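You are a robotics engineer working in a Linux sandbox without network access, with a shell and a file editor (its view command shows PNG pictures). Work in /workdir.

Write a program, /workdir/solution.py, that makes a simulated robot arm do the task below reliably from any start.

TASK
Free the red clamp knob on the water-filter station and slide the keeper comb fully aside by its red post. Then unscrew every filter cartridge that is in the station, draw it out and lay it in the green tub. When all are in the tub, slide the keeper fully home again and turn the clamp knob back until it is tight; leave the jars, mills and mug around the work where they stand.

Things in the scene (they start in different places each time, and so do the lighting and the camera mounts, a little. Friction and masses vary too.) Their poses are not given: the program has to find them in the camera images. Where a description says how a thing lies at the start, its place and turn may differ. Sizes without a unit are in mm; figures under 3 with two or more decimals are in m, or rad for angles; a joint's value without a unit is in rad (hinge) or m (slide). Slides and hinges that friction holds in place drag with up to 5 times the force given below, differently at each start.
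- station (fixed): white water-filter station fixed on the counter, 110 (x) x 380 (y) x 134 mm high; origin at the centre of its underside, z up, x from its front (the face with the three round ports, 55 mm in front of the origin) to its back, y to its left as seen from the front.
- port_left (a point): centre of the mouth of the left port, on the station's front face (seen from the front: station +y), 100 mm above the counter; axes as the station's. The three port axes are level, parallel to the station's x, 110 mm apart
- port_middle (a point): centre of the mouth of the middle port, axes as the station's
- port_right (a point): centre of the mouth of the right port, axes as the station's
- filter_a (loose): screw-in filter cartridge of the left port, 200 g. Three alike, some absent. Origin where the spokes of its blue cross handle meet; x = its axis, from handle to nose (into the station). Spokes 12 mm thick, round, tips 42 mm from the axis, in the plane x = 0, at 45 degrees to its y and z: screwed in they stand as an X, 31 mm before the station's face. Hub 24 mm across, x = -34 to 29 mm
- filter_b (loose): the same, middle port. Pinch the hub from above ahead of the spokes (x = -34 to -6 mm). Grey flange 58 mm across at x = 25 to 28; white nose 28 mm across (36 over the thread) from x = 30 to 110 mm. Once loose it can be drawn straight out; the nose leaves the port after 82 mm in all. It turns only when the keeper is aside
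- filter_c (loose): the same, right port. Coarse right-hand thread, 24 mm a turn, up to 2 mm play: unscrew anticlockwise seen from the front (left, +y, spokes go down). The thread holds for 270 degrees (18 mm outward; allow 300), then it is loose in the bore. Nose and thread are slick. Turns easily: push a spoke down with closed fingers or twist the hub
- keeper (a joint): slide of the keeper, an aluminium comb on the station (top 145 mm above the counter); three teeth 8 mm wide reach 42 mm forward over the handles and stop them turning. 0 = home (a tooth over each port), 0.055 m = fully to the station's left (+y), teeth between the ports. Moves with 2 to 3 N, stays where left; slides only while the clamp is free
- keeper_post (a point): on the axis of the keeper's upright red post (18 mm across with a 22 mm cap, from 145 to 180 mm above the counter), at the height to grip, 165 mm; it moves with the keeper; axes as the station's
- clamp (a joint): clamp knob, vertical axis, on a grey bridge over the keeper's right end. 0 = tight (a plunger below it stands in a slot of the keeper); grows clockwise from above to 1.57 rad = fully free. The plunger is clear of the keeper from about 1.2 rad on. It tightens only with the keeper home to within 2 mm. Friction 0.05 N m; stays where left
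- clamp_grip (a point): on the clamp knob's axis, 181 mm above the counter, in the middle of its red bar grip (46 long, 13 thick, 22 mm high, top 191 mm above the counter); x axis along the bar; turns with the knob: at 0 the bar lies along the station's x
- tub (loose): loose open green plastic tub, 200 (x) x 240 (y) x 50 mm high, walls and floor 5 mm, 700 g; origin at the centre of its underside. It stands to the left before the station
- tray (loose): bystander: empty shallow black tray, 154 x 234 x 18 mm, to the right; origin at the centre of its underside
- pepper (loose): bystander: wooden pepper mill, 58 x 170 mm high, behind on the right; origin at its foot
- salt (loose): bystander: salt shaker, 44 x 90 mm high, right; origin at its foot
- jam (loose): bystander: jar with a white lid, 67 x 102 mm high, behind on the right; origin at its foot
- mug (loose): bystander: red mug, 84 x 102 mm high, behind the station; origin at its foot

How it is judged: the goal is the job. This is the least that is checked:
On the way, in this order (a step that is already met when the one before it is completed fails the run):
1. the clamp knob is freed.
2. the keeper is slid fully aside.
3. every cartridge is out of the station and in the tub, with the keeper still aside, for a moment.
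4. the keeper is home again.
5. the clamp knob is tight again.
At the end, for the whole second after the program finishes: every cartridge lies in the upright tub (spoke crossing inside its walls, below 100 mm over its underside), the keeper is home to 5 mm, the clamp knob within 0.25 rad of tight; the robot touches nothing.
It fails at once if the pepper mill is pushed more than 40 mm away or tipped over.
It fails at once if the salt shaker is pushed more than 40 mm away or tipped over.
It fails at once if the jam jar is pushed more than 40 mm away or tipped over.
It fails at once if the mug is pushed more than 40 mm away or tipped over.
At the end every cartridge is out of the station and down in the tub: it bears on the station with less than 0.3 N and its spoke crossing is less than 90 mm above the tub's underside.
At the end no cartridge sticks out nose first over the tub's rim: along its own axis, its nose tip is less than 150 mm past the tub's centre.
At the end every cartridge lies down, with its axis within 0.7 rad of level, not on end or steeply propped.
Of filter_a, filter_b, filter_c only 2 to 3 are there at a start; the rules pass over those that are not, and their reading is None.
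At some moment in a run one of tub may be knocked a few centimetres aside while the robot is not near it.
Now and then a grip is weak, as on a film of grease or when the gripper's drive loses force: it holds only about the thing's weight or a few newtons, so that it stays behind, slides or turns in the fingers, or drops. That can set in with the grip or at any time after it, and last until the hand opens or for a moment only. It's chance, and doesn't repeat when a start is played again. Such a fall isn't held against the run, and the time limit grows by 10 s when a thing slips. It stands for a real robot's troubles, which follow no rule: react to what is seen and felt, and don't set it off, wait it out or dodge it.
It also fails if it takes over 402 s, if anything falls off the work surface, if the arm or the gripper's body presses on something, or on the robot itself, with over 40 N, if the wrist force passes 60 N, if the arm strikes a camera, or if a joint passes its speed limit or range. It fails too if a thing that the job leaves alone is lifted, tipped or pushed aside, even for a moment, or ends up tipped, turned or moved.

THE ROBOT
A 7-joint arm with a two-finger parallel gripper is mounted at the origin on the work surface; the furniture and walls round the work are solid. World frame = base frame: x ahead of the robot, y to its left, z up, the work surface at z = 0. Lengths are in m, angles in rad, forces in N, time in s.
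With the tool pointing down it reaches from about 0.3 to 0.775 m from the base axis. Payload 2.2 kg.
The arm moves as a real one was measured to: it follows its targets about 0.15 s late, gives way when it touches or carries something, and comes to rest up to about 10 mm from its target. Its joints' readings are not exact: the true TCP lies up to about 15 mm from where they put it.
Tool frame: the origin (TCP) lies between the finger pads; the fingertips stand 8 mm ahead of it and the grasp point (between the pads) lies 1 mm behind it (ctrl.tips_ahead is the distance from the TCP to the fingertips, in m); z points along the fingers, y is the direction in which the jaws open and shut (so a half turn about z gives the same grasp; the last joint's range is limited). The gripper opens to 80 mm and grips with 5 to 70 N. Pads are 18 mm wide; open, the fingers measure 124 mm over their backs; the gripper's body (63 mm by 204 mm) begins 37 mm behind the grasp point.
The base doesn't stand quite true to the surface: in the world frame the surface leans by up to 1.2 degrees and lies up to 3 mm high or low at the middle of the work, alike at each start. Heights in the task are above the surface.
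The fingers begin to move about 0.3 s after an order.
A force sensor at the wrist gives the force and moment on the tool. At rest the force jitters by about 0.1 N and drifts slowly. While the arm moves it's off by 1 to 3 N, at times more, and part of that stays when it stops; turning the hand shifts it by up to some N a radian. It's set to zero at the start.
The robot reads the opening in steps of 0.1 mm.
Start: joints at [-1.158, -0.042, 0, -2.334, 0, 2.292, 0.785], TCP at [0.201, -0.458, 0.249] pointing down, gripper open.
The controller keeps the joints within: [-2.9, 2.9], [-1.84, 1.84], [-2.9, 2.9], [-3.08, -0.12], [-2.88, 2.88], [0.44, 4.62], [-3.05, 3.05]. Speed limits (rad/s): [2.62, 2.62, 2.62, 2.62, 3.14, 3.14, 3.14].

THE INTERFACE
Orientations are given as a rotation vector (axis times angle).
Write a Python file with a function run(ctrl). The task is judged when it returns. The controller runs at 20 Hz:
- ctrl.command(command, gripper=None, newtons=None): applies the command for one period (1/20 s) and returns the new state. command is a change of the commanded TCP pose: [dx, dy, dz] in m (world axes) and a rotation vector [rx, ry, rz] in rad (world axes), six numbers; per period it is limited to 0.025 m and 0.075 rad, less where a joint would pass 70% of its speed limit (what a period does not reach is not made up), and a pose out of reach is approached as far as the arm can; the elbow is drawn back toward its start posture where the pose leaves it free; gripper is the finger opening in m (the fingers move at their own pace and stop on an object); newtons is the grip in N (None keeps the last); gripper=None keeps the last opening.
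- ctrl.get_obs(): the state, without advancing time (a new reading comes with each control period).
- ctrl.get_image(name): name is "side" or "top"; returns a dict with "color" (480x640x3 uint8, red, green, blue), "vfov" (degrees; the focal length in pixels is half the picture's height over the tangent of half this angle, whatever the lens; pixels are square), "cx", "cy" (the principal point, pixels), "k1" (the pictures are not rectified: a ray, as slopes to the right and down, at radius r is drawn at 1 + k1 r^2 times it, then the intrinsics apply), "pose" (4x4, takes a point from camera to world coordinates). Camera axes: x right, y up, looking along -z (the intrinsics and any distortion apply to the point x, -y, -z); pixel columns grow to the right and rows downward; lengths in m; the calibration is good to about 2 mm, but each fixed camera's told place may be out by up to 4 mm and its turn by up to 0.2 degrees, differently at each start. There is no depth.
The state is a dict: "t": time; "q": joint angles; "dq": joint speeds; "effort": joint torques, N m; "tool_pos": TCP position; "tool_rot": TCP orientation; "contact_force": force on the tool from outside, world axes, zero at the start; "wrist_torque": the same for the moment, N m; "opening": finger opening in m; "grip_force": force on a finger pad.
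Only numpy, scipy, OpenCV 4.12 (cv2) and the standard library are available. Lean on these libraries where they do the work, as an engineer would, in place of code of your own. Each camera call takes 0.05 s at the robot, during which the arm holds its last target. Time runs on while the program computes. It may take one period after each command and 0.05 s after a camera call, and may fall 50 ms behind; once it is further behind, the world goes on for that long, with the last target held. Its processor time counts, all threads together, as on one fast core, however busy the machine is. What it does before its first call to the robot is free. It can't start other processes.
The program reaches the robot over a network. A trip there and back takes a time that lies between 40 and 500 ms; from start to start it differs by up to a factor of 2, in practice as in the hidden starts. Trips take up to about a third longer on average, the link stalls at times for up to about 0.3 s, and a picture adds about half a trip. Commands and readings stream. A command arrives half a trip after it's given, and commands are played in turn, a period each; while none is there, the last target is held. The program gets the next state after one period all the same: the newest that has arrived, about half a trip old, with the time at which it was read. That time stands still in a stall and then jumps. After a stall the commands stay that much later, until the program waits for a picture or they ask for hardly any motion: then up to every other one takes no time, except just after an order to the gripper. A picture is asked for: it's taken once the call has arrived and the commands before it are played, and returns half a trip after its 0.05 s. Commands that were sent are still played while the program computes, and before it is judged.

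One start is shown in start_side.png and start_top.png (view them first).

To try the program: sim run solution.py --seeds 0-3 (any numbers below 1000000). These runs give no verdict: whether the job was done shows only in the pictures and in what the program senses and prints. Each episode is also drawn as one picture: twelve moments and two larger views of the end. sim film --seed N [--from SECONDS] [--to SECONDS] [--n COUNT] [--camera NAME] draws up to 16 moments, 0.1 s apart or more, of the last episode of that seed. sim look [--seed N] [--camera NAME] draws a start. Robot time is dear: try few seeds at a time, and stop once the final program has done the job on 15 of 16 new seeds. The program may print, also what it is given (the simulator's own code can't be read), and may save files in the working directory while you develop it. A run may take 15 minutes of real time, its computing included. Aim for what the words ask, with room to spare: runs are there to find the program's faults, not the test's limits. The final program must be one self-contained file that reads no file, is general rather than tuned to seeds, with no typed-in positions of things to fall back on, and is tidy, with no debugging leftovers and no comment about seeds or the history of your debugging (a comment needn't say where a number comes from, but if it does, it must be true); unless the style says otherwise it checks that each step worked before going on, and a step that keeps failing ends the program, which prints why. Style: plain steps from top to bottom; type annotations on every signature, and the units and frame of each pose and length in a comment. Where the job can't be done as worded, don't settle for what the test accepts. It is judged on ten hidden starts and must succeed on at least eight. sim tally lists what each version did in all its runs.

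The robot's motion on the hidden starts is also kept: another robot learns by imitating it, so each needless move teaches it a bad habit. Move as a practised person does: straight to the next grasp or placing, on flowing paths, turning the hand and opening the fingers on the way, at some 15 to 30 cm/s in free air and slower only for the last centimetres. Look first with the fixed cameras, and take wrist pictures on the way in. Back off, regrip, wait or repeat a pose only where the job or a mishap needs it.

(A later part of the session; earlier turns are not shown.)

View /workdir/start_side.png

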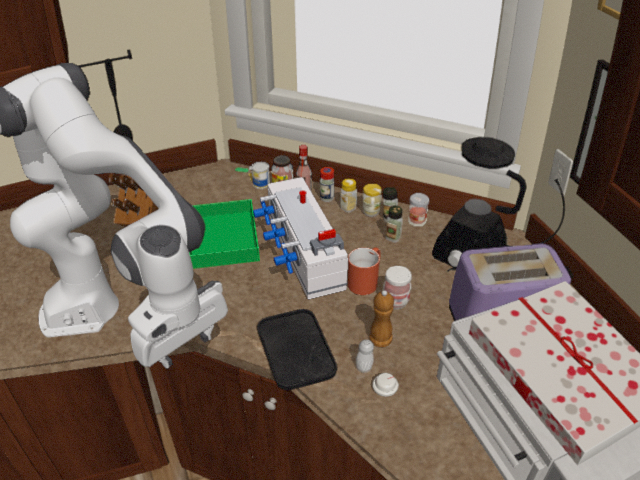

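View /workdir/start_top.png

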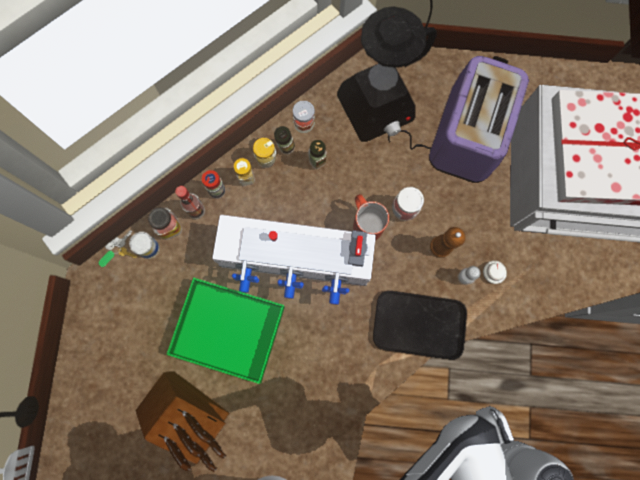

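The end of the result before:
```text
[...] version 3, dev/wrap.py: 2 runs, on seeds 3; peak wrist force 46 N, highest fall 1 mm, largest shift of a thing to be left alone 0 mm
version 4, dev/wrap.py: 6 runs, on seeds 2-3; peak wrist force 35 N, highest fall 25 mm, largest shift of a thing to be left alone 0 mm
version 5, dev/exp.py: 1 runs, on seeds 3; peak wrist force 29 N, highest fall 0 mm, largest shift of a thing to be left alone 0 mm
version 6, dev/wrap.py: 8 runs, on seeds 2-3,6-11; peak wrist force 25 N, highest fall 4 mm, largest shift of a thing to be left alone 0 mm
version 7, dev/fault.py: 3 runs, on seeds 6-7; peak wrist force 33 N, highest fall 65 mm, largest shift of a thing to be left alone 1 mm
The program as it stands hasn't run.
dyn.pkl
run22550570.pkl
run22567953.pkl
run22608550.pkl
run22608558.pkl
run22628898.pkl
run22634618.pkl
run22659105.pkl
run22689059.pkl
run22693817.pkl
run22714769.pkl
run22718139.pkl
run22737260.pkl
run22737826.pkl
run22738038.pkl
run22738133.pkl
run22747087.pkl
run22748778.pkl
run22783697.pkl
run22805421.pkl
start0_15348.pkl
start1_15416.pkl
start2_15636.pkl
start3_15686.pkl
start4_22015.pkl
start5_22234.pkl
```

View /workdir/start_top.png

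View /workdir/start_side.png

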